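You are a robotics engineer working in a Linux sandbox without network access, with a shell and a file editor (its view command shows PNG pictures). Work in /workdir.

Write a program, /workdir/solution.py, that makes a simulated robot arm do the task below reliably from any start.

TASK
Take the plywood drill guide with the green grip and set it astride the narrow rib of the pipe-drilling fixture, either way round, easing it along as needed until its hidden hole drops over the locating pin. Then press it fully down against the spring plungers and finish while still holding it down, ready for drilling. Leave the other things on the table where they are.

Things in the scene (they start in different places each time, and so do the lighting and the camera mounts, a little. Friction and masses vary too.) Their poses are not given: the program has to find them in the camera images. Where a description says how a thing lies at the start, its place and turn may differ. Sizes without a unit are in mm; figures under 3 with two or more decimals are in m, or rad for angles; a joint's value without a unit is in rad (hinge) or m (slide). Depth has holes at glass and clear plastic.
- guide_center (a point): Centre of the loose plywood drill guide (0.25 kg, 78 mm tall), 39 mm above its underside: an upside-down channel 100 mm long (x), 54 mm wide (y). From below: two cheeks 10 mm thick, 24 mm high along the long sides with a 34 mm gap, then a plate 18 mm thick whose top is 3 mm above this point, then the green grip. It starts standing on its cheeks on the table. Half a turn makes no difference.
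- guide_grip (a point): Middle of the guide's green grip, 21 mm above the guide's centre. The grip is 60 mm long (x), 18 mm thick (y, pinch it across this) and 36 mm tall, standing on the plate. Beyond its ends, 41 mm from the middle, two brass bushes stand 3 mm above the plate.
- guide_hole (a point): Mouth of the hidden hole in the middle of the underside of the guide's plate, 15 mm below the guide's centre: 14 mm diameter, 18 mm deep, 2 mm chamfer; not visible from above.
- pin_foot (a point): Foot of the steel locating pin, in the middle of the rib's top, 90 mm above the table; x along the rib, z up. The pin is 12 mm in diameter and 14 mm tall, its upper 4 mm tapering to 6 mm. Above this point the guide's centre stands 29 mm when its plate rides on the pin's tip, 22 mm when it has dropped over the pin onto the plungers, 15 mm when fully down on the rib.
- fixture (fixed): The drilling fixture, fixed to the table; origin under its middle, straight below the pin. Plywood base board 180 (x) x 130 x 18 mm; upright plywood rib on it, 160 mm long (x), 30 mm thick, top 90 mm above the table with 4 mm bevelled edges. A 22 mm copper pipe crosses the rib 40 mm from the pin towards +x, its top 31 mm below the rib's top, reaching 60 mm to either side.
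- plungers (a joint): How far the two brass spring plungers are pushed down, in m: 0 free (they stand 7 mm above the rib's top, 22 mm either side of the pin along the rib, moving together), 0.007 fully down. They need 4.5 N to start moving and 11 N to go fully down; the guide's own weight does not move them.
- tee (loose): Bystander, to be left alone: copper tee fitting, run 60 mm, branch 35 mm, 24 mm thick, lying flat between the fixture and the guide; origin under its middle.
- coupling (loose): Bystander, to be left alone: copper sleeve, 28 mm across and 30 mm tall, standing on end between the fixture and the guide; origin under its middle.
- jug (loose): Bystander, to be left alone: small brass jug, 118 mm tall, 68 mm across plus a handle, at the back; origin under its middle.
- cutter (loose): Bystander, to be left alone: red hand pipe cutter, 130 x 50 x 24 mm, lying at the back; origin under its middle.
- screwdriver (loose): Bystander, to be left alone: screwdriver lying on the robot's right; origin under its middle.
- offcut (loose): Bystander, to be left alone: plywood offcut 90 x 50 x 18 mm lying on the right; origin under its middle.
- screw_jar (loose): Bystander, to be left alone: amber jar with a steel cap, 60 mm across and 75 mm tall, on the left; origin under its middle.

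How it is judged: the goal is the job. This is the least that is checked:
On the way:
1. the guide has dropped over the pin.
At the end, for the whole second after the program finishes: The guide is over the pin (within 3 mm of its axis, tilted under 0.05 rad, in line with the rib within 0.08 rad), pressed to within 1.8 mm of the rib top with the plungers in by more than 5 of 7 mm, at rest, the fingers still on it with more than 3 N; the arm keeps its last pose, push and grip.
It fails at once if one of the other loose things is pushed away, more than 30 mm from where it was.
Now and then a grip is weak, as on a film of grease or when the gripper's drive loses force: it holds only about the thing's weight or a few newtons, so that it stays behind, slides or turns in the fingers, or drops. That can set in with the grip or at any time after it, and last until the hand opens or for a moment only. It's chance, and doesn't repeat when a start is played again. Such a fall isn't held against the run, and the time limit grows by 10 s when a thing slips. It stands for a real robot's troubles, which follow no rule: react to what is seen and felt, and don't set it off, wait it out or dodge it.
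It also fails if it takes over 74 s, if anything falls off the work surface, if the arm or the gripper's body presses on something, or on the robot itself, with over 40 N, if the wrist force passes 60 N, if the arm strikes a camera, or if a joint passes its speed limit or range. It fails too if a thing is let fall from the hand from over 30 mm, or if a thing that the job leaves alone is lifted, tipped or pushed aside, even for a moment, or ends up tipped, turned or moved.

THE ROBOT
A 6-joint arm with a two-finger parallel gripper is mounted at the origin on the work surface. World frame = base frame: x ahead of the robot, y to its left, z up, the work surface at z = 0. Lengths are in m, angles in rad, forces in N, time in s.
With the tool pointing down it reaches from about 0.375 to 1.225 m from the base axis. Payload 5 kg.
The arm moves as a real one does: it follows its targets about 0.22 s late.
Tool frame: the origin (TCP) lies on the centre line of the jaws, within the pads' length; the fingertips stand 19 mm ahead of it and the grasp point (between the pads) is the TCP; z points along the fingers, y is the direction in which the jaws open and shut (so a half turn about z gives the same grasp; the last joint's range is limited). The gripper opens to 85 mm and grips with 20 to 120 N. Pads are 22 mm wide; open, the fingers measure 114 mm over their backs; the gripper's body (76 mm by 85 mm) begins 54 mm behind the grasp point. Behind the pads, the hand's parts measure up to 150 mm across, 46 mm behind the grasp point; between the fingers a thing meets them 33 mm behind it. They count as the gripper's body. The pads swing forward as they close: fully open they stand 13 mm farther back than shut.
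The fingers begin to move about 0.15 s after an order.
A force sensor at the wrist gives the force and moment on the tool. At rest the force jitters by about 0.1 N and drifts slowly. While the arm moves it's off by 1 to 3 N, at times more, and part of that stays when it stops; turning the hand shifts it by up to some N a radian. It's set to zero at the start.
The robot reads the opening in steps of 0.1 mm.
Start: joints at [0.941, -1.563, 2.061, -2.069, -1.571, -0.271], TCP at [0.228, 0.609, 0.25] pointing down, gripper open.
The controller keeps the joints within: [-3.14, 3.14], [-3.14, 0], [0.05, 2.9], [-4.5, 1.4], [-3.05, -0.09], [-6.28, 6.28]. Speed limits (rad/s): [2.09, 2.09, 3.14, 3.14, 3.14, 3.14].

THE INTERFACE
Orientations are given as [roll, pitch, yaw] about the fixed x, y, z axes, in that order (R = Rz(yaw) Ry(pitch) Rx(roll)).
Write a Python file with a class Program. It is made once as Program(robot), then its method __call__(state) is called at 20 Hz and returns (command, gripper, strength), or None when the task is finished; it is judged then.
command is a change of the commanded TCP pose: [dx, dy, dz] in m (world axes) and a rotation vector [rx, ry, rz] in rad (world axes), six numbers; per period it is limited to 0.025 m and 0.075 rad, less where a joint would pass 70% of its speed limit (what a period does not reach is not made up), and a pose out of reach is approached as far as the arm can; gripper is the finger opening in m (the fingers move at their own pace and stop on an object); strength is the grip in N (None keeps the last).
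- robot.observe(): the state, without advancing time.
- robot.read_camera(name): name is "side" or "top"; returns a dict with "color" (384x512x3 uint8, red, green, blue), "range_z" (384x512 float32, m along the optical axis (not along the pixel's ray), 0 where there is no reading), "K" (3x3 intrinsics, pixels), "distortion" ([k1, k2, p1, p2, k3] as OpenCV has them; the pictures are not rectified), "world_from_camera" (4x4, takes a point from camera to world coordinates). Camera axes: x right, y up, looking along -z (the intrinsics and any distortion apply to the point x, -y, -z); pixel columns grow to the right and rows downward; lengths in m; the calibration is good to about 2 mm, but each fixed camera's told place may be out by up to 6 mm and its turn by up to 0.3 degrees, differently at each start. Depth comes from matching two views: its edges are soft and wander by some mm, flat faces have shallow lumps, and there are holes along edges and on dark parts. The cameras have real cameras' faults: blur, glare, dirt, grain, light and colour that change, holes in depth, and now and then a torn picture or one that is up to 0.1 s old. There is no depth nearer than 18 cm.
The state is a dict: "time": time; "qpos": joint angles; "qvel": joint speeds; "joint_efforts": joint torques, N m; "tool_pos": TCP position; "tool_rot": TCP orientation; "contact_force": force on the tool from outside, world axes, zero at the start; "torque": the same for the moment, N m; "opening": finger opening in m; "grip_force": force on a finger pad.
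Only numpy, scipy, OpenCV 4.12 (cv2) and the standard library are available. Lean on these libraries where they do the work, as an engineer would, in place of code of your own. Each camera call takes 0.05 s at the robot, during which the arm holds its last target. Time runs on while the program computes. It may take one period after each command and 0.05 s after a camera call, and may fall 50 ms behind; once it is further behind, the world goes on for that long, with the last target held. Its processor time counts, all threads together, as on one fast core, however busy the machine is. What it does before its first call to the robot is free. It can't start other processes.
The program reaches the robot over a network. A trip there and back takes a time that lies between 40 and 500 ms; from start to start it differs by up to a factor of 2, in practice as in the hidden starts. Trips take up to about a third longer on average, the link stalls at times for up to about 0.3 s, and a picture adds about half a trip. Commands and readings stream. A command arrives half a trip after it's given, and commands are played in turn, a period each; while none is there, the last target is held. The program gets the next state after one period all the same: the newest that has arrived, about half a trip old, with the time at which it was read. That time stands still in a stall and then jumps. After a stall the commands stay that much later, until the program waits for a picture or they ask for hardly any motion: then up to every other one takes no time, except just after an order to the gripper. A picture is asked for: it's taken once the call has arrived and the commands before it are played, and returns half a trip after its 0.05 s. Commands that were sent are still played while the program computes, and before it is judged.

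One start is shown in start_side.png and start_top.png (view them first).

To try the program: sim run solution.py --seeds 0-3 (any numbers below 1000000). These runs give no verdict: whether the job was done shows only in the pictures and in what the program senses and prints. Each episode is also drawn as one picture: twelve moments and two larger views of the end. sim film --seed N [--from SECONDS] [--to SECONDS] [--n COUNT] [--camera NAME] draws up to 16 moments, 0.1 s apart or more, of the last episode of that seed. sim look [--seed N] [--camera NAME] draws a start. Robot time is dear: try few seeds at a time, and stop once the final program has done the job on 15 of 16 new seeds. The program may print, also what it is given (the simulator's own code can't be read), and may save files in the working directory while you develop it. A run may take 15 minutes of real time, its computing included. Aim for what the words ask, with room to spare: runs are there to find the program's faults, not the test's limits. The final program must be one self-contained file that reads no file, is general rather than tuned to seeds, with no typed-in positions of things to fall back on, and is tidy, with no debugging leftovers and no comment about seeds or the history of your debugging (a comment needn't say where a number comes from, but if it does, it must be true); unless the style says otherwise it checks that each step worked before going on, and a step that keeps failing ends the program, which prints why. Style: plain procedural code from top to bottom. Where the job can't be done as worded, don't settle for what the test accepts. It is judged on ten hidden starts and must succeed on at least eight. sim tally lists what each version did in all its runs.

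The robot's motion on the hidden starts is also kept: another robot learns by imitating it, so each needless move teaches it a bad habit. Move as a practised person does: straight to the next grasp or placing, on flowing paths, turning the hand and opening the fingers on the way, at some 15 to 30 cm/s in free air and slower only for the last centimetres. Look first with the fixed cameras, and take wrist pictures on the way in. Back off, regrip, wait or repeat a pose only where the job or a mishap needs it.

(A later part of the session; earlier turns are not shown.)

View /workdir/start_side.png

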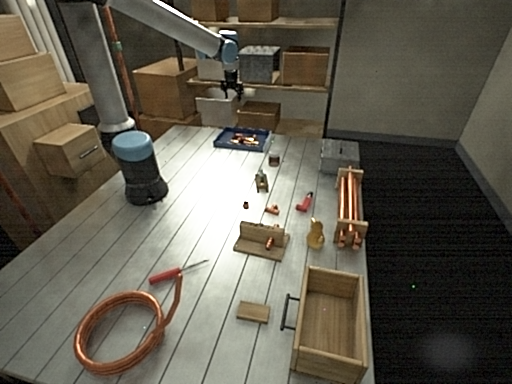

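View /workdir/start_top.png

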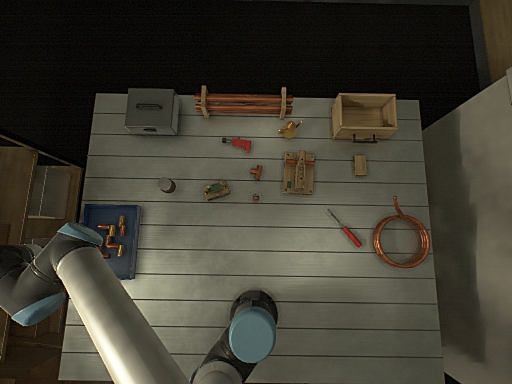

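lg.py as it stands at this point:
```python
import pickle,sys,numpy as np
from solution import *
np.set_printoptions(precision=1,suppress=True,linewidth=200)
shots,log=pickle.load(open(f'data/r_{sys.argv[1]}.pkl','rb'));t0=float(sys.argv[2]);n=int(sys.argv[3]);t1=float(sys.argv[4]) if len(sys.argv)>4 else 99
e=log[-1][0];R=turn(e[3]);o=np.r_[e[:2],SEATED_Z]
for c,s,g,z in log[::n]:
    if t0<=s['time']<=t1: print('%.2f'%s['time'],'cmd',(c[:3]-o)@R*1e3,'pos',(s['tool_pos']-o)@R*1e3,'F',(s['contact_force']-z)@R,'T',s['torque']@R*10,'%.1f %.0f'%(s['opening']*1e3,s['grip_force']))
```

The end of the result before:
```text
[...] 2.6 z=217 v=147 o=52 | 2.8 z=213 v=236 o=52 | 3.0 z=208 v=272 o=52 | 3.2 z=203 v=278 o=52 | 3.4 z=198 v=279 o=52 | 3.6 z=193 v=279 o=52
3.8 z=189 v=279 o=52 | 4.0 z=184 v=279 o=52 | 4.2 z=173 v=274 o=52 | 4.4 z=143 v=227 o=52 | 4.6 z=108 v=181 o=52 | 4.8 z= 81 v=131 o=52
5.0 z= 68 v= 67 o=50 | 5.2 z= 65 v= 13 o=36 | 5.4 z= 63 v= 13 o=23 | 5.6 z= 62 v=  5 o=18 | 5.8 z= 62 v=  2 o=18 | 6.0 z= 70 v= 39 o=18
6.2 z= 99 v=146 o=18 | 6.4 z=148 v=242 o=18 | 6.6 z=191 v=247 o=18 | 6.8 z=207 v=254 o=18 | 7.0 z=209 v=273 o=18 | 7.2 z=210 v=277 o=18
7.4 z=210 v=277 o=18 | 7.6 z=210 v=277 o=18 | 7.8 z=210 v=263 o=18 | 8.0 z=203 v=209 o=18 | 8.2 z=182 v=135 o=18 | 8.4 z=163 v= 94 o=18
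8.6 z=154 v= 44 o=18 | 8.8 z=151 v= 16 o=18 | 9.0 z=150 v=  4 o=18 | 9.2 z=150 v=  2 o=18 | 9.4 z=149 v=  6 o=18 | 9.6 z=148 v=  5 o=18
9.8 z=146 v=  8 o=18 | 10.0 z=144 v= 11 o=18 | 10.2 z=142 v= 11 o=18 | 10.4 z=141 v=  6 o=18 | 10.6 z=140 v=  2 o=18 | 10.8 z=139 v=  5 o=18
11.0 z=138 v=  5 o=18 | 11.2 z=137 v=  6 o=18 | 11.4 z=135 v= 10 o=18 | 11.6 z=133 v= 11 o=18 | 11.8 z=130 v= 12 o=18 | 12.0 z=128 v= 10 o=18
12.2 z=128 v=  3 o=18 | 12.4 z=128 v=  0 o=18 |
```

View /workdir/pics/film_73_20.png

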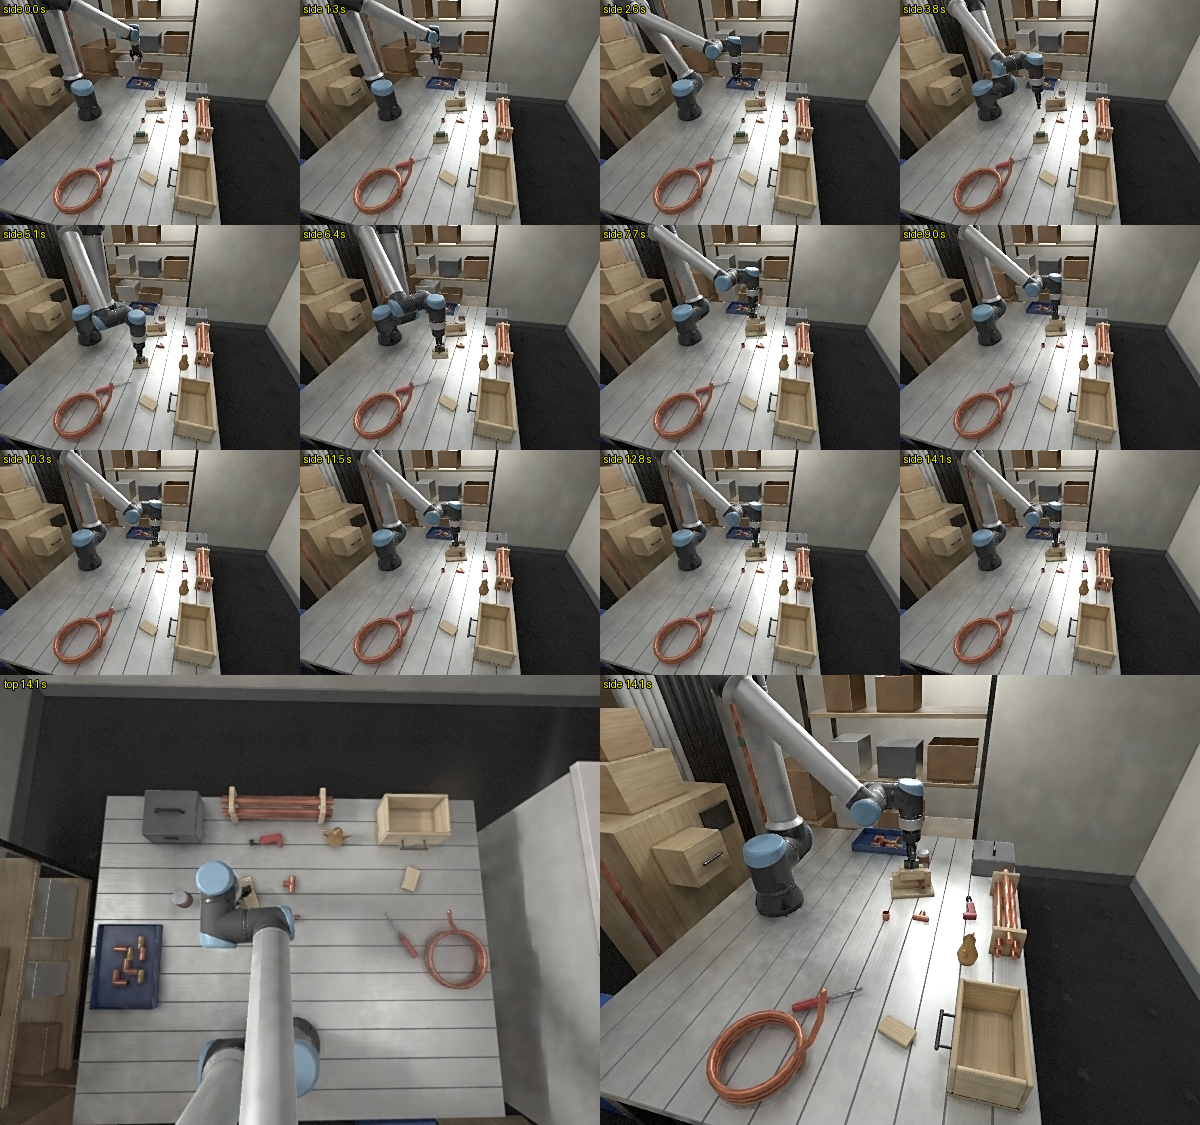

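```bash
cd /workdir; python3 - <<'E'
import pickle,glob,numpy as np,cv2
n=0
def cmp(a,b,tag):
    global n;n+=1
    A,B=[cv2.GaussianBlur(np.log(c['color'].mean(2)+20).astype(np.float32),(0,0),1) for c in (a,b)]
    A,B=[np.diff(x,axis=1) for x in (A,B)]
    sh=[]
    for r in range(0,384,16):
        sc=[(A[r:r+16,20:-20]*np.roll(B,k,1)[r:r+16,20:-20]).sum()/np.sqrt((A[r:r+16,20:-20]**2).sum()*(B[r:r+16,20:-20]**2).sum()) for k in range(-15,16)]
        sh.append(int(np.argmax(sc))-15 if max(sc)>.6 else 0)
    if np.count_nonzero(sh)>1: print(tag,sh)
for f in glob.glob('data/s_*'):
    d=pickle.load(open(f,'rb'));cmp(d[0][1],d[2][1],f)
for f in glob.glob('data/cap*'):
    d=pickle.load(open(f,'rb'))
    for k in range(2,6):cmp(d[k%2][1],d[k][1],f)
for f in glob.glob('data/e*'):
    d=pickle.load(open(f,'rb'))[0]
    for k in range(2,len(d)):cmp(d[k%2][2],d[k][2],(f,k))
for f in glob.glob('data/r_*'):
    d=pickle.load(open(f,'rb'))[0]
    for k in range(1,len(d)):cmp(d[0][1],d[k][1],(f,k))
print(n)
E
sed -n '/^# -* moving/,$p' solution.py; awk 'length>115' solution.py
```

```text
145
# ---------------------------------------------------------------- moving
# The generators among these let one control period pass at each yield, heading for arm.target.

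def holding(arm):
    return 0.016 < arm.state["opening"] < 0.022


def plan(start, waypoints, angles, end_speed):
    """Targets, a period apart, along straight legs with rounded corners, turning on the way.

    Each waypoint but the last is (x, y, z, size of the corner).
    """
    stops = np.array([start[:3]] + [point[:3] for point in waypoints])
    line = [stops[0]]
    s = np.linspace(0, 1, 40)[:, None]
    for before, corner, after, point in zip(stops, stops[1:], stops[2:], waypoints):
        a, b = (corner + (end - corner) * min(0.48, point[3] / (np.linalg.norm(end - corner) + 1e-9))
                for end in (before, after))
        line.extend((1 - s) ** 2 * a + 2 * s * (1 - s) * corner + s ** 2 * b)
    line = np.array(line + [stops[-1]])
    run = np.r_[0, np.cumsum(np.linalg.norm(np.diff(line, axis=0), axis=1) + 1e-9)]
    way, step = np.linspace(0, run[-1], int(run[-1] / 0.002) + 5, retstep=True)
    path = np.stack([np.interp(way, run, column) for column in line.T], 1)
    across = np.r_[0, np.cumsum(np.linalg.norm(np.diff(path[:, :2], axis=0), axis=1) + 0.02 * step)]
    share = across / across[-1]
    path = np.c_[path, start[3:] + np.outer(share ** 2 * (3 - 2 * share), angles - start[3:])]

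    slope = np.gradient(path, step, axis=0)
    bend = np.linalg.norm(np.gradient(slope[:, :3], step, axis=0), axis=1)
    squared = np.min([np.full(len(way), CRUISE ** 2),
                      TURN_RATE ** 2 / ((slope[:, 3:] ** 2).sum(1) + 1e-9),
                      2 * ACCELERATION / (bend + 1e-9),
                      end_speed ** 2 + 2 * BRAKING * (way[-1] - way)], 0)
    squared[0] = 0
    gain = 2 * ACCELERATION * way
    squared = np.minimum.accumulate(squared - gain) + gain
    speed = np.sqrt(np.abs(np.minimum.accumulate((squared + gain)[::-1])[::-1] - gain))
    times = np.r_[0, np.cumsum(2 * step / (speed[1:] + speed[:-1]))]
    ticks = np.linspace(0, times[-1], int(np.ceil(times[-1] / PERIOD)) + 1)[1:]
    return np.stack([np.interp(ticks, times, column) for column in path.T], 1)


def round_base(start, end):
    """A waypoint that bows the way outwards, if the straight way passes too near the robot's base."""
    line = np.linspace(start[:3], end[:3], 21)
    radius = np.hypot(line[:, 0], line[:, 1])
    nearest = radius.argmin()
    if radius[nearest] > 0.39 or nearest in (0, 20):
        return []
    return [(*line[nearest, :2] * 0.44 / radius[nearest], line[nearest, 2], 0.3)]


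def travel(arm, waypoints, angles=None):
    """Follow a flowing path, ending with the given (yaw, lean) or the present ones."""
    for arm.target in plan(arm.target, waypoints, arm.target[3:] if angles is None else angles, 0.01):
        yield


def carry(arm, waypoints, yaw):
    """Travel with the guide and tare the force on the way. If it is lost, brake and return False.

    A sound grip reads the same all the way. If it does not, the guide may hang lower than it
    should, so the way ends early and the rest is left to feel.
    """
    targets = plan(arm.target, waypoints, (yaw, 0), 0.015)
    airborne_z = arm.target[2] + 0.002
    forces, grips, grips_in_air = [], [], []
    for target in targets:
        if not holding(arm):
            arm.lost_at = arm.state["tool_pos"]
            step = target - arm.target
            step[2] = max(step[2], 0)
            for share in (0.75, 0.5, 0.25):
                arm.target = arm.target + share * step
                yield
            return False
        forces.append(arm.state["contact_force"])
        grips.append(arm.state["grip_force"])
        if arm.state["tool_pos"][2] > airborne_z:
            grips_in_air.append(grips[-1])
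            if not arm.unsure and (np.ptp(grips_in_air) > 0.8 or max(grips) - grips[-1] > 2.5):
                print("The grip has changed: the guide may have slipped.")
                arm.unsure = True
        if arm.unsure and np.linalg.norm(arm.target[:2] - targets[-1, :2]) < 0.001:
            arm.target = np.r_[targets[-1, :2], arm.target[2], targets[-1, 3:]]
            yield from wait_until(lambda: arrived(arm), 1.0)
            if np.linalg.norm(arm.state["contact_force"] - np.median(forces, 0)) < 5:
                forces = [arm.state["contact_force"]]
            break
        arm.target = target
        yield
    arm.zero = np.median(forces[-10:], 0)
    return True


def wait(seconds):
    for _ in range(round(seconds / PERIOD)):
        yield


def wait_until(condition, seconds=1.5):
    """Returns whether the condition came true in time."""
    for _ in wait(seconds):
        if condition():
            return True
        yield
    return False


def arrived(arm):
    return np.linalg.norm(arm.state["tool_pos"] - arm.target[:3]) < 0.001


def squeezing(arm):
    return arm.state["grip_force"] > 0.6 * GRIP_FORCE


# ---------------------------------------------------------------- seating

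def press_down(arm):
    """Lower the guide, giving way sideways, until it rests against a stop or is lost.

    Readings come late, so the target is kept on a short lead wherever a hard stop may come.
    Returns the distance that the guide last travelled under load.
    """
    free_z = rest_z = arm.state["tool_pos"][2]
    rest_since, extra = arm.state["time"], 0.0
    while holding(arm):
        position, now = arm.state["tool_pos"], arm.state["time"]
        z = position[2]
        force = arm.state["contact_force"] - arm.zero
        sideways = np.linalg.norm(force[:2])
        above_rib = z > ON_RIB_Z + 0.001
        if above_rib and np.linalg.norm(force) < 3.5 and not arm.unsure:
            arm.zero = arm.zero + 0.2 * force

        if abs(z - rest_z) > 0.0003:
            rest_z, rest_since, extra = z, now, 0.0
        rested = now - rest_since
        if rested > 0.5 and force[2] > PRESS_FORCE and (sideways < 0.5 * force[2] or rested > 1.0):
            break
        if rested > 5 or z < SEATED_Z - 0.006:
            raise Failure("the guide does not come down on anything firm")
        if rested > 0.3 and 8 < force[2] < PRESS_FORCE + 1:
            extra = min(extra + 0.00003, 0.0015)

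        # The next hard stop is the cheeks on the rib, the plate on the pin or the plate on the rib.
        # The bevels below the first two can still wedge, so there the lead is let out gradually.
        stops = [min(level, 2 * z - level) for level in (ON_RIB_Z, ON_PIN_Z) if z > level - 0.003]
        stop = max(stops + [SEATED_Z + 0.0005])
        if force[2] < 3:
            free_z = z
        elif sideways > 4 and z > SEATED_Z + 0.008:
            stop = z
        else:
            stop = max(stop, free_z - 0.007)  # the plungers' stroke
        bearing = force[2] > 12  # more than the plungers take
        floor = (z - 0.6 * LEAD if bearing else min(z, stop) - LEAD) - extra
        if arm.unsure:
            floor = max(floor, z - 2 * LEAD)

        target = arm.target.copy()
        target[2] += np.clip(0.5 * (floor - target[2]), -0.0006, 0.0006 if force[2] > 26 else 0)
        if sideways > (5 if above_rib and not arm.unsure else 2):
            away = force[:2] / sideways
            give = (position[:2] - target[:2]) @ away + sideways * (0.00002 if bearing else 0.00008)
            target[:2] += away * np.clip(0.4 * give, 0, 0.0005)
        arm.target = target
        yield
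    return free_z - arm.state["tool_pos"][2]


def contact_point(arm):
    """Where the guide bears on something, along and across it, from the wrist's moment."""
    axes = turn(arm.target[3])
    force, moment = (arm.state["contact_force"] - arm.zero) @ axes, arm.state["torque"] @ axes
    return (np.array([-moment[1], moment[0]]) - SENSOR_ABOVE_RIB * force[:2]) / force[2]


def next_spot(stops):
    """From the (place, contact point) of each stop so far, the untried place nearest to the contacts."""
    places, contacts = np.transpose(stops)
    guess = np.mean(places + np.clip(contacts, -0.009, 0.009))
    spots = places[0] + np.linspace(-0.03, 0.03, 61)
    untried = np.abs(spots[:, None] - places).min(1) > 0.0055
    return spots[np.where(untried, np.abs(spots - guess), np.inf).argmin()]


def seat(arm):
    """From just above the rib, work the guide over the pin and down. Returns False if it is lost."""
    stops = ([], [])  # on the pin, along the rib; on the rib's edge, across it
    ever_eased = False
    for _ in range(9):
        loaded = yield from press_down(arm)
        just_eased = arm.gap == LOOSE
        if just_eased:
            arm.gap, arm.unsure, ever_eased = SHUT, False, True
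            yield from wait_until(lambda: arm.state["opening"] < 0.0185)
            yield from press_down(arm)
        if not holding(arm):
            arm.lost_at = arm.state["tool_pos"]
            return False
        x, y, z = arm.state["tool_pos"]
        if z < SEATED_Z - (TIP_GAP if ever_eased else 0) + (0.0014 if just_eased else 0.0008):
            return True

        # Stopped on springs, or at a height where nothing is: loose fingers slide back onto the plate.
        on_springs = loaded > 0.004 or z < ON_PIN_Z - 0.005
        doubtful = arm.unsure or min(abs(z - ON_PIN_Z), abs(z - ON_RIB_Z)) > 0.002
        if (on_springs and not just_eased) or (doubtful and not ever_eased):
            print("The guide has shifted in the fingers: easing the grip down it.")
            yield from travel(arm, [(x, y, z + np.clip(loaded, 0.001, 0.006))])
            arm.gap, arm.unsure = LOOSE, True
            yield from wait_until(lambda: arm.state["opening"] > 0.0185 and arrived(arm))
            continue

        # Stopped on the pin's tip or the rib's edge: take the weight off and move towards the contact.
        axis = int(z > ON_PIN_Z + 0.005)
        print("The guide stands on the", ("pin: easing it along.", "rib: easing it across.")[axis])
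        direction = turn(arm.target[3])[:2, axis]
        place = direction @ [x, y]
        stops[axis].append((place, contact_point(arm)[axis]))
        over = [x, y] + (next_spot(stops[axis]) - place) * direction
        clear = max(z, ON_PIN_Z) + 0.003
        yield from travel(arm, [(x, y, clear, 0.002), (*over, clear, 0.002), (*over, clear - 0.002)])
        yield from wait_until(lambda: arrived(arm))
    raise Failure("the guide does not drop over the pin")


# ---------------------------------------------------------------- after a fall

def stand_up(arm, height, guide):
    """Pinch the ends of a lying guide's grip with the hand leaning, roll it upright and let go."""
    grip_side = turn(guide[3])[:, 1]
    yaw = nearest_yaw(guide[3] + np.pi / 2, arm.target[3])
    sense = np.sign(turn(yaw)[:, 0] @ grip_side)
    outwards = grip_side @ guide[:3] / np.linalg.norm(guide[:3])
    pinch = guide[:3] + 0.025 * grip_side + [0, 0, 0.027]
    release = guide[:3] - 0.012 * grip_side + [0, 0, 0.082]

    # Share the quarter turn so that the hand leans least towards the base and clears its neighbours.
    for lean in sorted(np.radians([20, 30, 45, 60]), key=lambda a: abs(a - np.radians(42 + 15 * outwards))):
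        before, after = (yaw, sense * lean), (yaw, sense * (lean - np.pi / 2))
        if room_for_hand(height, pinch, *before) and room_for_hand(height, release, *after):
            break
    else:
        raise Failure("there is no room to stand the fallen guide up")

    arm.gap = WIDE
    ready = pinch - tool_rotation(*before).apply([0, 0, 0.05])
    above = (*ready[:2], CLEAR_Z, 0.06)
    yield from travel(arm, round_base(arm.target, above) + [above, (*ready, 0.02), pinch], before)
    arm.gap = SHUT
    yield from wait_until(lambda: squeezing(arm))
    if squeezing(arm) and abs(arm.state["opening"] - 0.06) < 0.005:
        yield from travel(arm, [(*pinch[:2], 0.12, 0.03), (*release[:2], 0.12, 0.03), release], after)
        yield from wait_until(lambda: arrived(arm))
        hanging = arm.state["contact_force"][2]
        while arm.state["contact_force"][2] < hanging + 3 and arm.target[2] > 0.058:
            sink = np.clip(arm.target[2] - arm.state["tool_pos"][2] + 0.0025, 0.00002, 0.0004)
            arm.target = arm.target - [0, 0, sink, 0, 0]
            yield
    arm.gap = WIDE
    yield from wait_until(lambda: arm.state["opening"] > 0.08)


def find_fallen_guide(arm):
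    """Swing aside, look for the guide and stand it up if need be. Returns the picture and its pose."""
    kinds = [(GUIDE, 0.0), (GUIDE, ASTRIDE), (GUIDE_ON_SIDE, 0.0)]
    for _ in range(3):
        x, y, _ = arm.state["tool_pos"]
        bearing = min(np.arctan2(y, x) + 0.9, 1.25)
        aside = 0.62 * np.cos(bearing), 0.62 * np.sin(bearing), 0.25
        up = (*arm.target[:2], 0.25, 0.05)
        yield from travel(arm, [up] + round_base(up, aside) + [aside], (arm.target[3], 0))
        shot, found = survey(arm, {"guide": kinds})
        shape, guide = found["guide"]
        if shape is GUIDE:
            return shot, guide
        print("The guide lies on its side: standing it up.")
        yield from stand_up(arm, height_map(shot), guide)
    raise Failure("the guide does not stay upright")


# ---------------------------------------------------------------- the job

def job(arm):
    first_shot, found = survey(arm, {"fixture": [(FIXTURE, 0.0)], "guide": [(GUIDE, 0.0)]})
    shot, fixture, guide = first_shot, found["fixture"][1], found["guide"][1]

    for _ in range(5):
        # Reach for the grip and close on it.
        arm.gap = OPEN
        yaw = nearest_yaw(guide[3], arm.target[3])
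        grasp = guide[:3] + [0, 0, GRASP_Z]
        above = (*grasp[:2], max(CLEAR_Z, grasp[2] + 0.08), 0.07)
        yield from travel(arm, round_base(arm.target, above) + [above, grasp], (yaw, 0))
        arm.gap = SHUT
        yield from wait(0.4)

        # Meanwhile correct the camera's pose, and with it the poses of both parts.
        for _ in range(2):
            if arm.camera is None:
                arm.camera = calibrate(arm.robot.read_camera("top"), arm.robot.observe())
                if arm.camera is not None:
                    fixture = fit_colours(dict(first_shot, world_from_camera=arm.camera), FIXTURE, fixture)[0]
                    guide = fit_colours(dict(shot, world_from_camera=arm.camera), GUIDE, guide)[0]

        yield from wait_until(lambda: squeezing(arm))
        if holding(arm) and not squeezing(arm):
            print("The grip is weak: closing again.")
            arm.gap = OPEN
            yield from wait_until(lambda: not holding(arm))
            arm.gap = SHUT
            yield from wait_until(lambda: squeezing(arm), 2.5)
        gripped = holding(arm)
        arm.unsure = guide[2] > 0

        # The fingers have centred the guide across, but not along its length.
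        off_centre = (grasp - guide[:3]) @ turn(yaw)[:, 0]
        guide = np.r_[grasp[:2] - off_centre * turn(yaw)[:2, 0], guide[2], yaw]

        # Carry it to just above the rib and seat it.
        if gripped:
            yaw = nearest_yaw(fixture[3], yaw)
            place = fixture[:2] + off_centre * turn(yaw)[:2, 0]
            path = [(*grasp[:2], CARRY_Z, 0.07), (*place, CARRY_Z, 0.035), (*place, ON_RIB_Z + 0.002)]
            if (yield from carry(arm, path, yaw)) and (yield from seat(arm)):
                print(f"The guide is over the pin, held down with {(arm.state['contact_force'] - arm.zero)[2]:.0f} N,",
                      f"{(arm.state['tool_pos'][2] - SEATED_Z) * 1000:+.1f} mm from the expected height.")
                return

        arm.gap = OPEN
        if gripped and np.linalg.norm(arm.lost_at - grasp) < 0.06:
            print("The guide stayed behind: taking it again.")
        else:
            print("The guide is not in the fingers: looking for it.")
            shot, guide = yield from find_fallen_guide(arm)
    raise Failure("cannot keep hold of the guide")


class Program:
    def __init__(self, robot):
        state = robot.observe()
        self.arm = SimpleNamespace(
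            robot=robot,
            state=state,
            target=np.r_[state["tool_pos"], state["tool_rot"][2], 0],
            gap=WIDE,
            zero=np.zeros(3),  # wrist force with the guide hanging free
            camera=None,       # corrected pose of the top camera
            unsure=False,      # whether the guide may sit wrongly in the fingers
            lost_at=None)      # where the hand was when the guide left it
        self.steps = job(self.arm)

    def __call__(self, state):
        self.arm.state = state
        before = self.arm.target
        try:
            next(self.steps)
        except StopIteration:
            return None
        except Failure as reason:
            print("Stopped:", reason)
            return None
        after = self.arm.target
        rotation = tool_rotation(*after[3:]) * tool_rotation(*before[3:]).inv()
        return np.r_[after[:3] - before[:3], rotation.as_rotvec()], self.arm.gap, GRIP_FORCE
                print(f"The guide is over the pin, held down with {(arm.state['contact_force'] - arm.zero)[2]:.0f} N,",
```

```bash
cd /workdir; python3 - <<'E'
s=open('solution.py').read()
a=s.index('                print(f"The guide is over');b=s.index("                return\n",a)
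s=s[:a]+'''                push = (arm.state["contact_force"] - arm.zero)[2]
                above_seat = 1000 * (arm.state["tool_pos"][2] - SEATED_Z)
                print(f"The guide is held down with {push:.0f} N, {above_seat:+.1f} mm from the expected height.")
'''+s[b:]
s=s.replace('''    for arm.target in plan(arm.target, waypoints, arm.target[3:] if angles is None else angles, 0.01):
        yield''','''    for target in plan(arm.target, waypoints, arm.target[3:] if angles is None else angles, 0.01):
        arm.target = target
        yield''')
open('solution.py','w').write(s)
E
sim run solution.py --seeds 100-107 | grep -v drawn
```

```text
seed 100: ran (22.42 s, 0.25 s of it while the program computed)
  peaks (forces smoothed over 0.04 s; joint_speed as a share of its limit): {'wrist_N': 22.4, 'joint_speed': 0.29}
  printed:
    The grip has changed: the guide may have slipped.
    The guide stayed behind: taking it again.
    The guide has shifted in the fingers: easing the grip down it.
    The guide is held down with 19 N, -0.6 mm from the expected height.
seed 101: ran (13.12 s, 0.25 s of it while the program computed)
  peaks (forces smoothed over 0.04 s; joint_speed as a share of its limit): {'wrist_N': 30.15, 'joint_speed': 0.28}
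  printed:
    The guide is held down with 28 N, +0.2 mm from the expected height.
seed 102: ran (13.53 s, 0.23 s of it while the program computed)
  peaks (forces smoothed over 0.04 s; joint_speed as a share of its limit): {'wrist_N': 21.84, 'joint_speed': 0.25}
  printed:
    The guide is held down with 17 N, +0.3 mm from the expected height.
seed 103: ran (13.09 s, 0.23 s of it while the program computed)
  peaks (forces smoothed over 0.04 s; joint_speed as a share of its limit): {'wrist_N': 16.66, 'joint_speed': 0.31}
  printed:
    The guide is held down with 18 N, +0.4 mm from the expected height.
seed 104: ran (14.93 s, 0.22 s of it while the program computed)
  peaks (forces smoothed over 0.04 s; joint_speed as a share of its limit): {'wrist_N': 22.04, 'joint_speed': 0.3}
  printed:
    The guide is held down with 23 N, +0.3 mm from the expected height.
seed 105: ran (14.57 s, 0.33 s of it while the program computed)
  peaks (forces smoothed over 0.04 s; joint_speed as a share of its limit): {'wrist_N': 33.95, 'joint_speed': 0.32}
  printed:
    The guide is held down with 23 N, +0.7 mm from the expected height.
seed 106: ran (13.8 s, 0.26 s of it while the program computed)
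  peaks (forces smoothed over 0.04 s; joint_speed as a share of its limit): {'wrist_N': 27.07, 'joint_speed': 0.23}
  printed:
    The guide is held down with 26 N, +0.2 mm from the expected height.
seed 107: ran (21.31 s, 0.26 s of it while the program computed)
  peaks (forces smoothed over 0.04 s; joint_speed as a share of its limit): {'wrist_N': 29.13, 'joint_speed': 0.33}
  printed:
    The guide has shifted in the fingers: easing the grip down it.
    The guide is held down with 21 N, -0.7 mm from the expected height.
8 run
```

```bash
cd /workdir; sed -i 's/print(f\\"The guide is over the pin/print(f\\"The guide is held/g' mk.py; python3 mk.py dev.py; for s in 100 105 107; do sim run dev.py --seeds $s | grep -v -e drawn -e "1 run"; done
```

```text
seed 100: ran (14.52 s, 0.3 s of it while the program computed)
  peaks (forces smoothed over 0.04 s; joint_speed as a share of its limit): {'wrist_N': 17.49, 'joint_speed': 0.29}
  printed:
    aim error [-0.6 -0.7] off -6.6 at [0.6081 0.1173]
    The guide is held down with 19 N, +0.2 mm from the expected height.
    data/r_0.31183.pkl END height 0.2 mm F [-6.6  0.5 18.8] open 17.8 grip 24 shots 2
seed 105: ran (14.78 s, 0.35 s of it while the program computed)
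  peaks (forces smoothed over 0.04 s; joint_speed as a share of its limit): {'wrist_N': 31.75, 'joint_speed': 0.32}
  printed:
    aim error [-1.8  0.8] off 6.3 at [0.566  0.2377]
    The guide is held down with 23 N, +0.7 mm from the expected height.
    data/r_0.29069.pkl END height 0.7 mm F [-11.1  -1.5  22.6] open 17.8 grip 24 shots 2
seed 107: ran (20.72 s, 0.3 s of it while the program computed)
  peaks (forces smoothed over 0.04 s; joint_speed as a share of its limit): {'wrist_N': 30.43, 'joint_speed': 0.33}
  printed:
    blocked 19.9 2.4 [-5.516  22.1032] [-2.561  5.902 18.754] 10.675
    The guide has shifted in the fingers: easing the grip down it.
    aim error [0.4 3.1] off 0.5 at [0.4971 0.2317]
    The guide is held down with 19 N, -0.6 mm from the expected height.
    data/r_0.28815.pkl END height -0.6 mm F [-2.4 -1.2 18.7] open 17.8 grip 26 shots 2
```

```bash
cd /workdir; python3 lg.py 0.28815 8.0 2 11; echo; python3 lg.py 0.29069 9.5 3
```

```text
8.03 cmd [ -1.8 -11.6  75.6] pos [ -17.1 -106.    82.3] F [-2.  -0.1 -2.4] T [ 0.2 -0.6 -0.7] 17.8 21
8.12 cmd [-0.5 -3.7 62.1] pos [-12.7 -79.9  82.4] F [-3.3 -0.5 -1.5] T [ 0.5 -0.6 -0.9] 17.8 21
8.22 cmd [-0.4 -3.1 49. ] pos [ -8.7 -55.6  82.2] F [-1.7 -1.4 -2.7] T [ 0.7 -0.5 -0.7] 17.8 21
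8.32 cmd [-0.4 -3.1 38.8] pos [ -5.1 -34.3  80.2] F [-2.4  1.  -0.5] T [ 1.5 -0.6 -0.7] 17.8 21
8.43 cmd [-0.4 -3.1 31.5] pos [ -2.4 -18.3  73.3] F [-2.4  0.1 -1.6] T [ 2.  -0.8 -0.7] 17.8 21
8.53 cmd [-0.4 -3.1 27.3] pos [-1.2 -9.3 62.4] F [-1.2 -0.2 -2.1] T [ 1.3 -0.6 -0.8] 17.8 21
8.60 cmd [-0.4 -3.1 25.4] pos [-0.8 -6.1 53.8] F [-0.1  0.3 -0.7] T [ 0.7 -0.6 -0.8] 17.8 21
8.69 cmd [-0.4 -3.1 24.2] pos [-0.6 -4.3 44.3] F [-0.1 -0.4  1. ] T [ 0.3 -0.4 -0.8] 17.8 21
8.82 cmd [-0.4 -3.1 23.3] pos [-0.6 -3.4 33.9] F [ 0.   0.3 -0.4] T [-0.1 -0.3 -0.8] 17.8 21
8.92 cmd [-0.4 -3.1 23. ] pos [-0.6 -3.2 29.4] F [ 0.   0.1 -0.3] T [-0.1 -0.3 -0.7] 17.8 21
9.03 cmd [-0.4 -3.1 22.9] pos [-0.6 -3.1 26.3] F [-0.1 -0.  -0.1] T [-0.1 -0.2 -0.8] 17.8 21
9.12 cmd [-0.4 -3.1 22.9] pos [-0.6 -3.1 24.6] F [-0.3  0.2 -0.1] T [-0.3 -0.4 -0.8] 17.8 21
9.22 cmd [-0.4 -3.1 22.5] pos [-0.6 -3.1 23.6] F [-0.  -0.1 -0.4] T [-0.1 -0.4 -0.8] 17.8 21
9.32 cmd [-0.4 -3.1 21.5] pos [-0.6 -3.  23.1] F [-0.1  0.1 -0.1] T [-0.  -0.4 -0.7] 17.8 21
9.42 cmd [-0.4 -3.1 20.9] pos [-0.6 -3.  22.9] F [0.1 0.3 0. ] T [ 0.1 -0.3 -0.8] 17.8 21
9.53 cmd [-0.4 -3.1 20.5] pos [-0.6 -3.  22.7] F [0.3 0.1 0.2] T [-0.1 -0.3 -0.7] 17.8 21
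9.61 cmd [-0.4 -3.1 19.8] pos [-0.5 -3.  22.3] F [0.  0.6 1.5] T [ 3.3  0.5 -1.1] 17.8 21
9.72 cmd [-0.4 -2.9 18.9] pos [-0.4 -2.9 21.8] F [-0.9  3.2  6.1] T [12.   3.1 -1.7] 17.8 22
9.82 cmd [-0.5 -2.6 18.9] pos [-0.2 -2.8 21.4] F [-1.6  5.3  9.6] T [19.1  5.1 -1.9] 17.8 23
9.91 cmd [-0.5 -2.5 18.9] pos [-0.  -2.7 21. ] F [-1.8  6.5 12.5] T [25.4  6.8 -2. ] 17.8 23
10.02 cmd [-0.5 -2.5 18.9] pos [ 0.2 -2.6 20.5] F [-1.6  9.  16.5] T [32.2  7.  -1.8] 17.8 25
10.12 cmd [-0.5 -2.4 18.9] pos [ 0.3 -2.3 20.2] F [-1.8  9.4 18.5] T [35.1  6.6 -1.7] 17.8 26
10.22 cmd [-0.6 -2.3 18.9] pos [ 0.4 -2.2 20. ] F [-1.9  9.  19.8] T [33.4  7.8 -1.8] 17.8 26
10.32 cmd [-0.6 -2.2 18.9] pos [ 0.4 -2.1 19.9] F [-1.7  8.2 19.4] T [30.7  6.  -1.8] 17.8 26
10.39 cmd [-0.6 -2.2 18.9] pos [ 0.4 -2.1 19.9] F [-1.9  7.7 19.8] T [29.6  6.8 -1.9] 17.8 26
10.52 cmd [-0.6 -2.2 18.9] pos [ 0.4 -2.1 19.9] F [-1.8  6.9 19.8] T [27.2  6.5 -1.9] 17.8 25
10.60 cmd [-0.6 -2.1 18.9] pos [ 0.4 -2.  19.9] F [-1.2  6.9 18.7] T [26.2  4.7 -2. ] 17.8 25
10.72 cmd [-0.1 -2.  20.6] pos [ 0.4 -1.9 19.9] F [-0.8  6.2 19. ] T [24.4  4.7 -2.1] 17.8 25
10.82 cmd [ 0.4 -2.  22.3] pos [ 0.4 -1.9 19.9] F [-0.9  6.1 18.9] T [24.   4.6 -2. ] 17.8 25
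10.90 cmd [ 0.4 -2.  22.3] pos [ 0.4 -1.9 19.9] F [-0.6  5.9 18.6] T [23.   3.8 -1.9] 17.8 25

9.53 cmd [ 1.8 -0.8 16.6] pos [ 1.7 -0.8 20.6] F [ 0.6 -0.   0.5] T [ 0.8  0.5 -0.5] 17.8 21
9.68 cmd [ 1.8 -0.8 14.8] pos [ 1.7 -0.8 19.4] F [0.6 0.2 0.5] T [ 0.6  0.4 -0.6] 17.8 21
9.83 cmd [ 1.8 -0.8 13.3] pos [ 1.7 -0.8 17.9] F [0.4 0.  0.8] T [ 0.6  0.5 -0.5] 17.8 21
9.99 cmd [ 1.8 -0.8 12.9] pos [ 1.6 -0.8 16. ] F [ 0.1 -0.1  0.5] T [ 0.6  0.4 -0.6] 17.8 21
10.13 cmd [ 1.8 -0.8 12.9] pos [ 1.6 -0.8 14.3] F [-0.2  0.2  0.4] T [ 0.6  0.5 -0.6] 17.8 21
10.28 cmd [ 1.8 -0.8 11.8] pos [ 1.6 -0.8 13.2] F [ 0.3 -0.   0.5] T [ 0.8  0.6 -0.6] 17.8 21
10.43 cmd [ 1.8 -0.8 10.8] pos [ 1.6 -0.8 12.8] F [-0.3  0.2  0.7] T [ 1.1  1.4 -0.7] 17.8 21
10.57 cmd [ 1.8 -0.8 10. ] pos [ 1.6 -0.7 12.4] F [-1.4  0.8  3. ] T [ 2.8  5.5 -0.8] 17.8 21
10.73 cmd [ 1.3 -0.6  9.5] pos [ 1.6 -0.7 11.6] F [-5.6  1.7  7.4] T [ 5.8 18.4 -0.9] 17.8 22
10.89 cmd [ 1.1 -0.5  9.5] pos [ 1.5 -0.6 10.9] F [-6.3  2.7  8.6] T [ 8.7 21.4 -0.9] 17.8 22
11.03 cmd [ 0.9 -0.5  9.2] pos [ 1.4 -0.5 10.1] F [-6.6  3.2  9.6] T [10.3 21.7 -1. ] 17.8 22
11.12 cmd [ 0.7 -0.3  7.4] pos [ 1.  -0.5  9.5] F [-2.7  3.  -0.1] T [ 9.2  8.4 -0.9] 17.8 21
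11.12 cmd [ 0.7 -0.3  5.6] pos [ 1.  -0.5  9.5] F [-2.7  3.  -0.1] T [ 9.2  8.4 -0.9] 17.8 21
11.48 cmd [ 0.5 -0.2  3.8] pos [ 0.5 -0.4  8.9] F [-2.5  1.8  1. ] T [ 6.4  8.3 -0.7] 17.8 21
11.63 cmd [ 0.5 -0.1  2. ] pos [ 0.5 -0.3  8.6] F [-1.8  1.7  1.5] T [ 5.7  7.3 -0.7] 17.8 21
11.72 cmd [ 0.4 -0.1  0.2] pos [ 0.4 -0.3  7.8] F [-2.1  1.2  1.1] T [ 4.8  6.8 -0.6] 17.8 21
11.94 cmd [ 0.2 -0.  -0.3] pos [ 0.5 -0.2  5.7] F [-3.9  0.9  7.1] T [ 3.2 13.3 -0.9] 17.8 22
12.07 cmd [ 0.1 -0.  -0.3] pos [ 0.4 -0.1  4.3] F [-4.6  0.9  8.3] T [ 2.2 13.9 -1. ] 17.8 22
12.22 cmd [ 0.1 -0.  -0.3] pos [ 0.4 -0.   2.6] F [-5.3  0.2 10.5] T [ 1.9 15.7 -1. ] 17.8 22
12.39 cmd [ 0.   0.  -0.3] pos [ 0.4 -0.   0.8] F [-10.6  -0.2  19.4] T [-0.  29.4 -1.2] 17.8 23
12.47 cmd [ 0.   0.  -0.1] pos [0.4 0.  0.7] F [-16.1  -1.5  27.7] T [-3.9 42.3 -1.8] 17.8 25
12.68 cmd [ 0.  0. -0.] pos [0.3 0.1 0.6] F [-16.4  -2.3  29.7] T [-5.9 43.1 -2.1] 17.8 25
12.83 cmd [ 0.  0. -0.] pos [0.3 0.1 0.6] F [-15.7  -2.4  28.9] T [-6.  41.5 -2. ] 17.8 25
12.99 cmd [ 0.  0. -0.] pos [0.3 0.1 0.6] F [-12.2  -1.5  23.6] T [-4.  31.6 -1.9] 17.8 24
13.14 cmd [ 0.  0. -0.] pos [0.3 0.1 0.7] F [-11.5  -1.3  22.9] T [-3.4 30.  -1.8] 17.8 24
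13.29 cmd [ 0.  0. -0.] pos [0.3 0.1 0.7] F [-11.4  -1.3  22.6] T [-3.3 29.6 -1.8] 17.8 24
```

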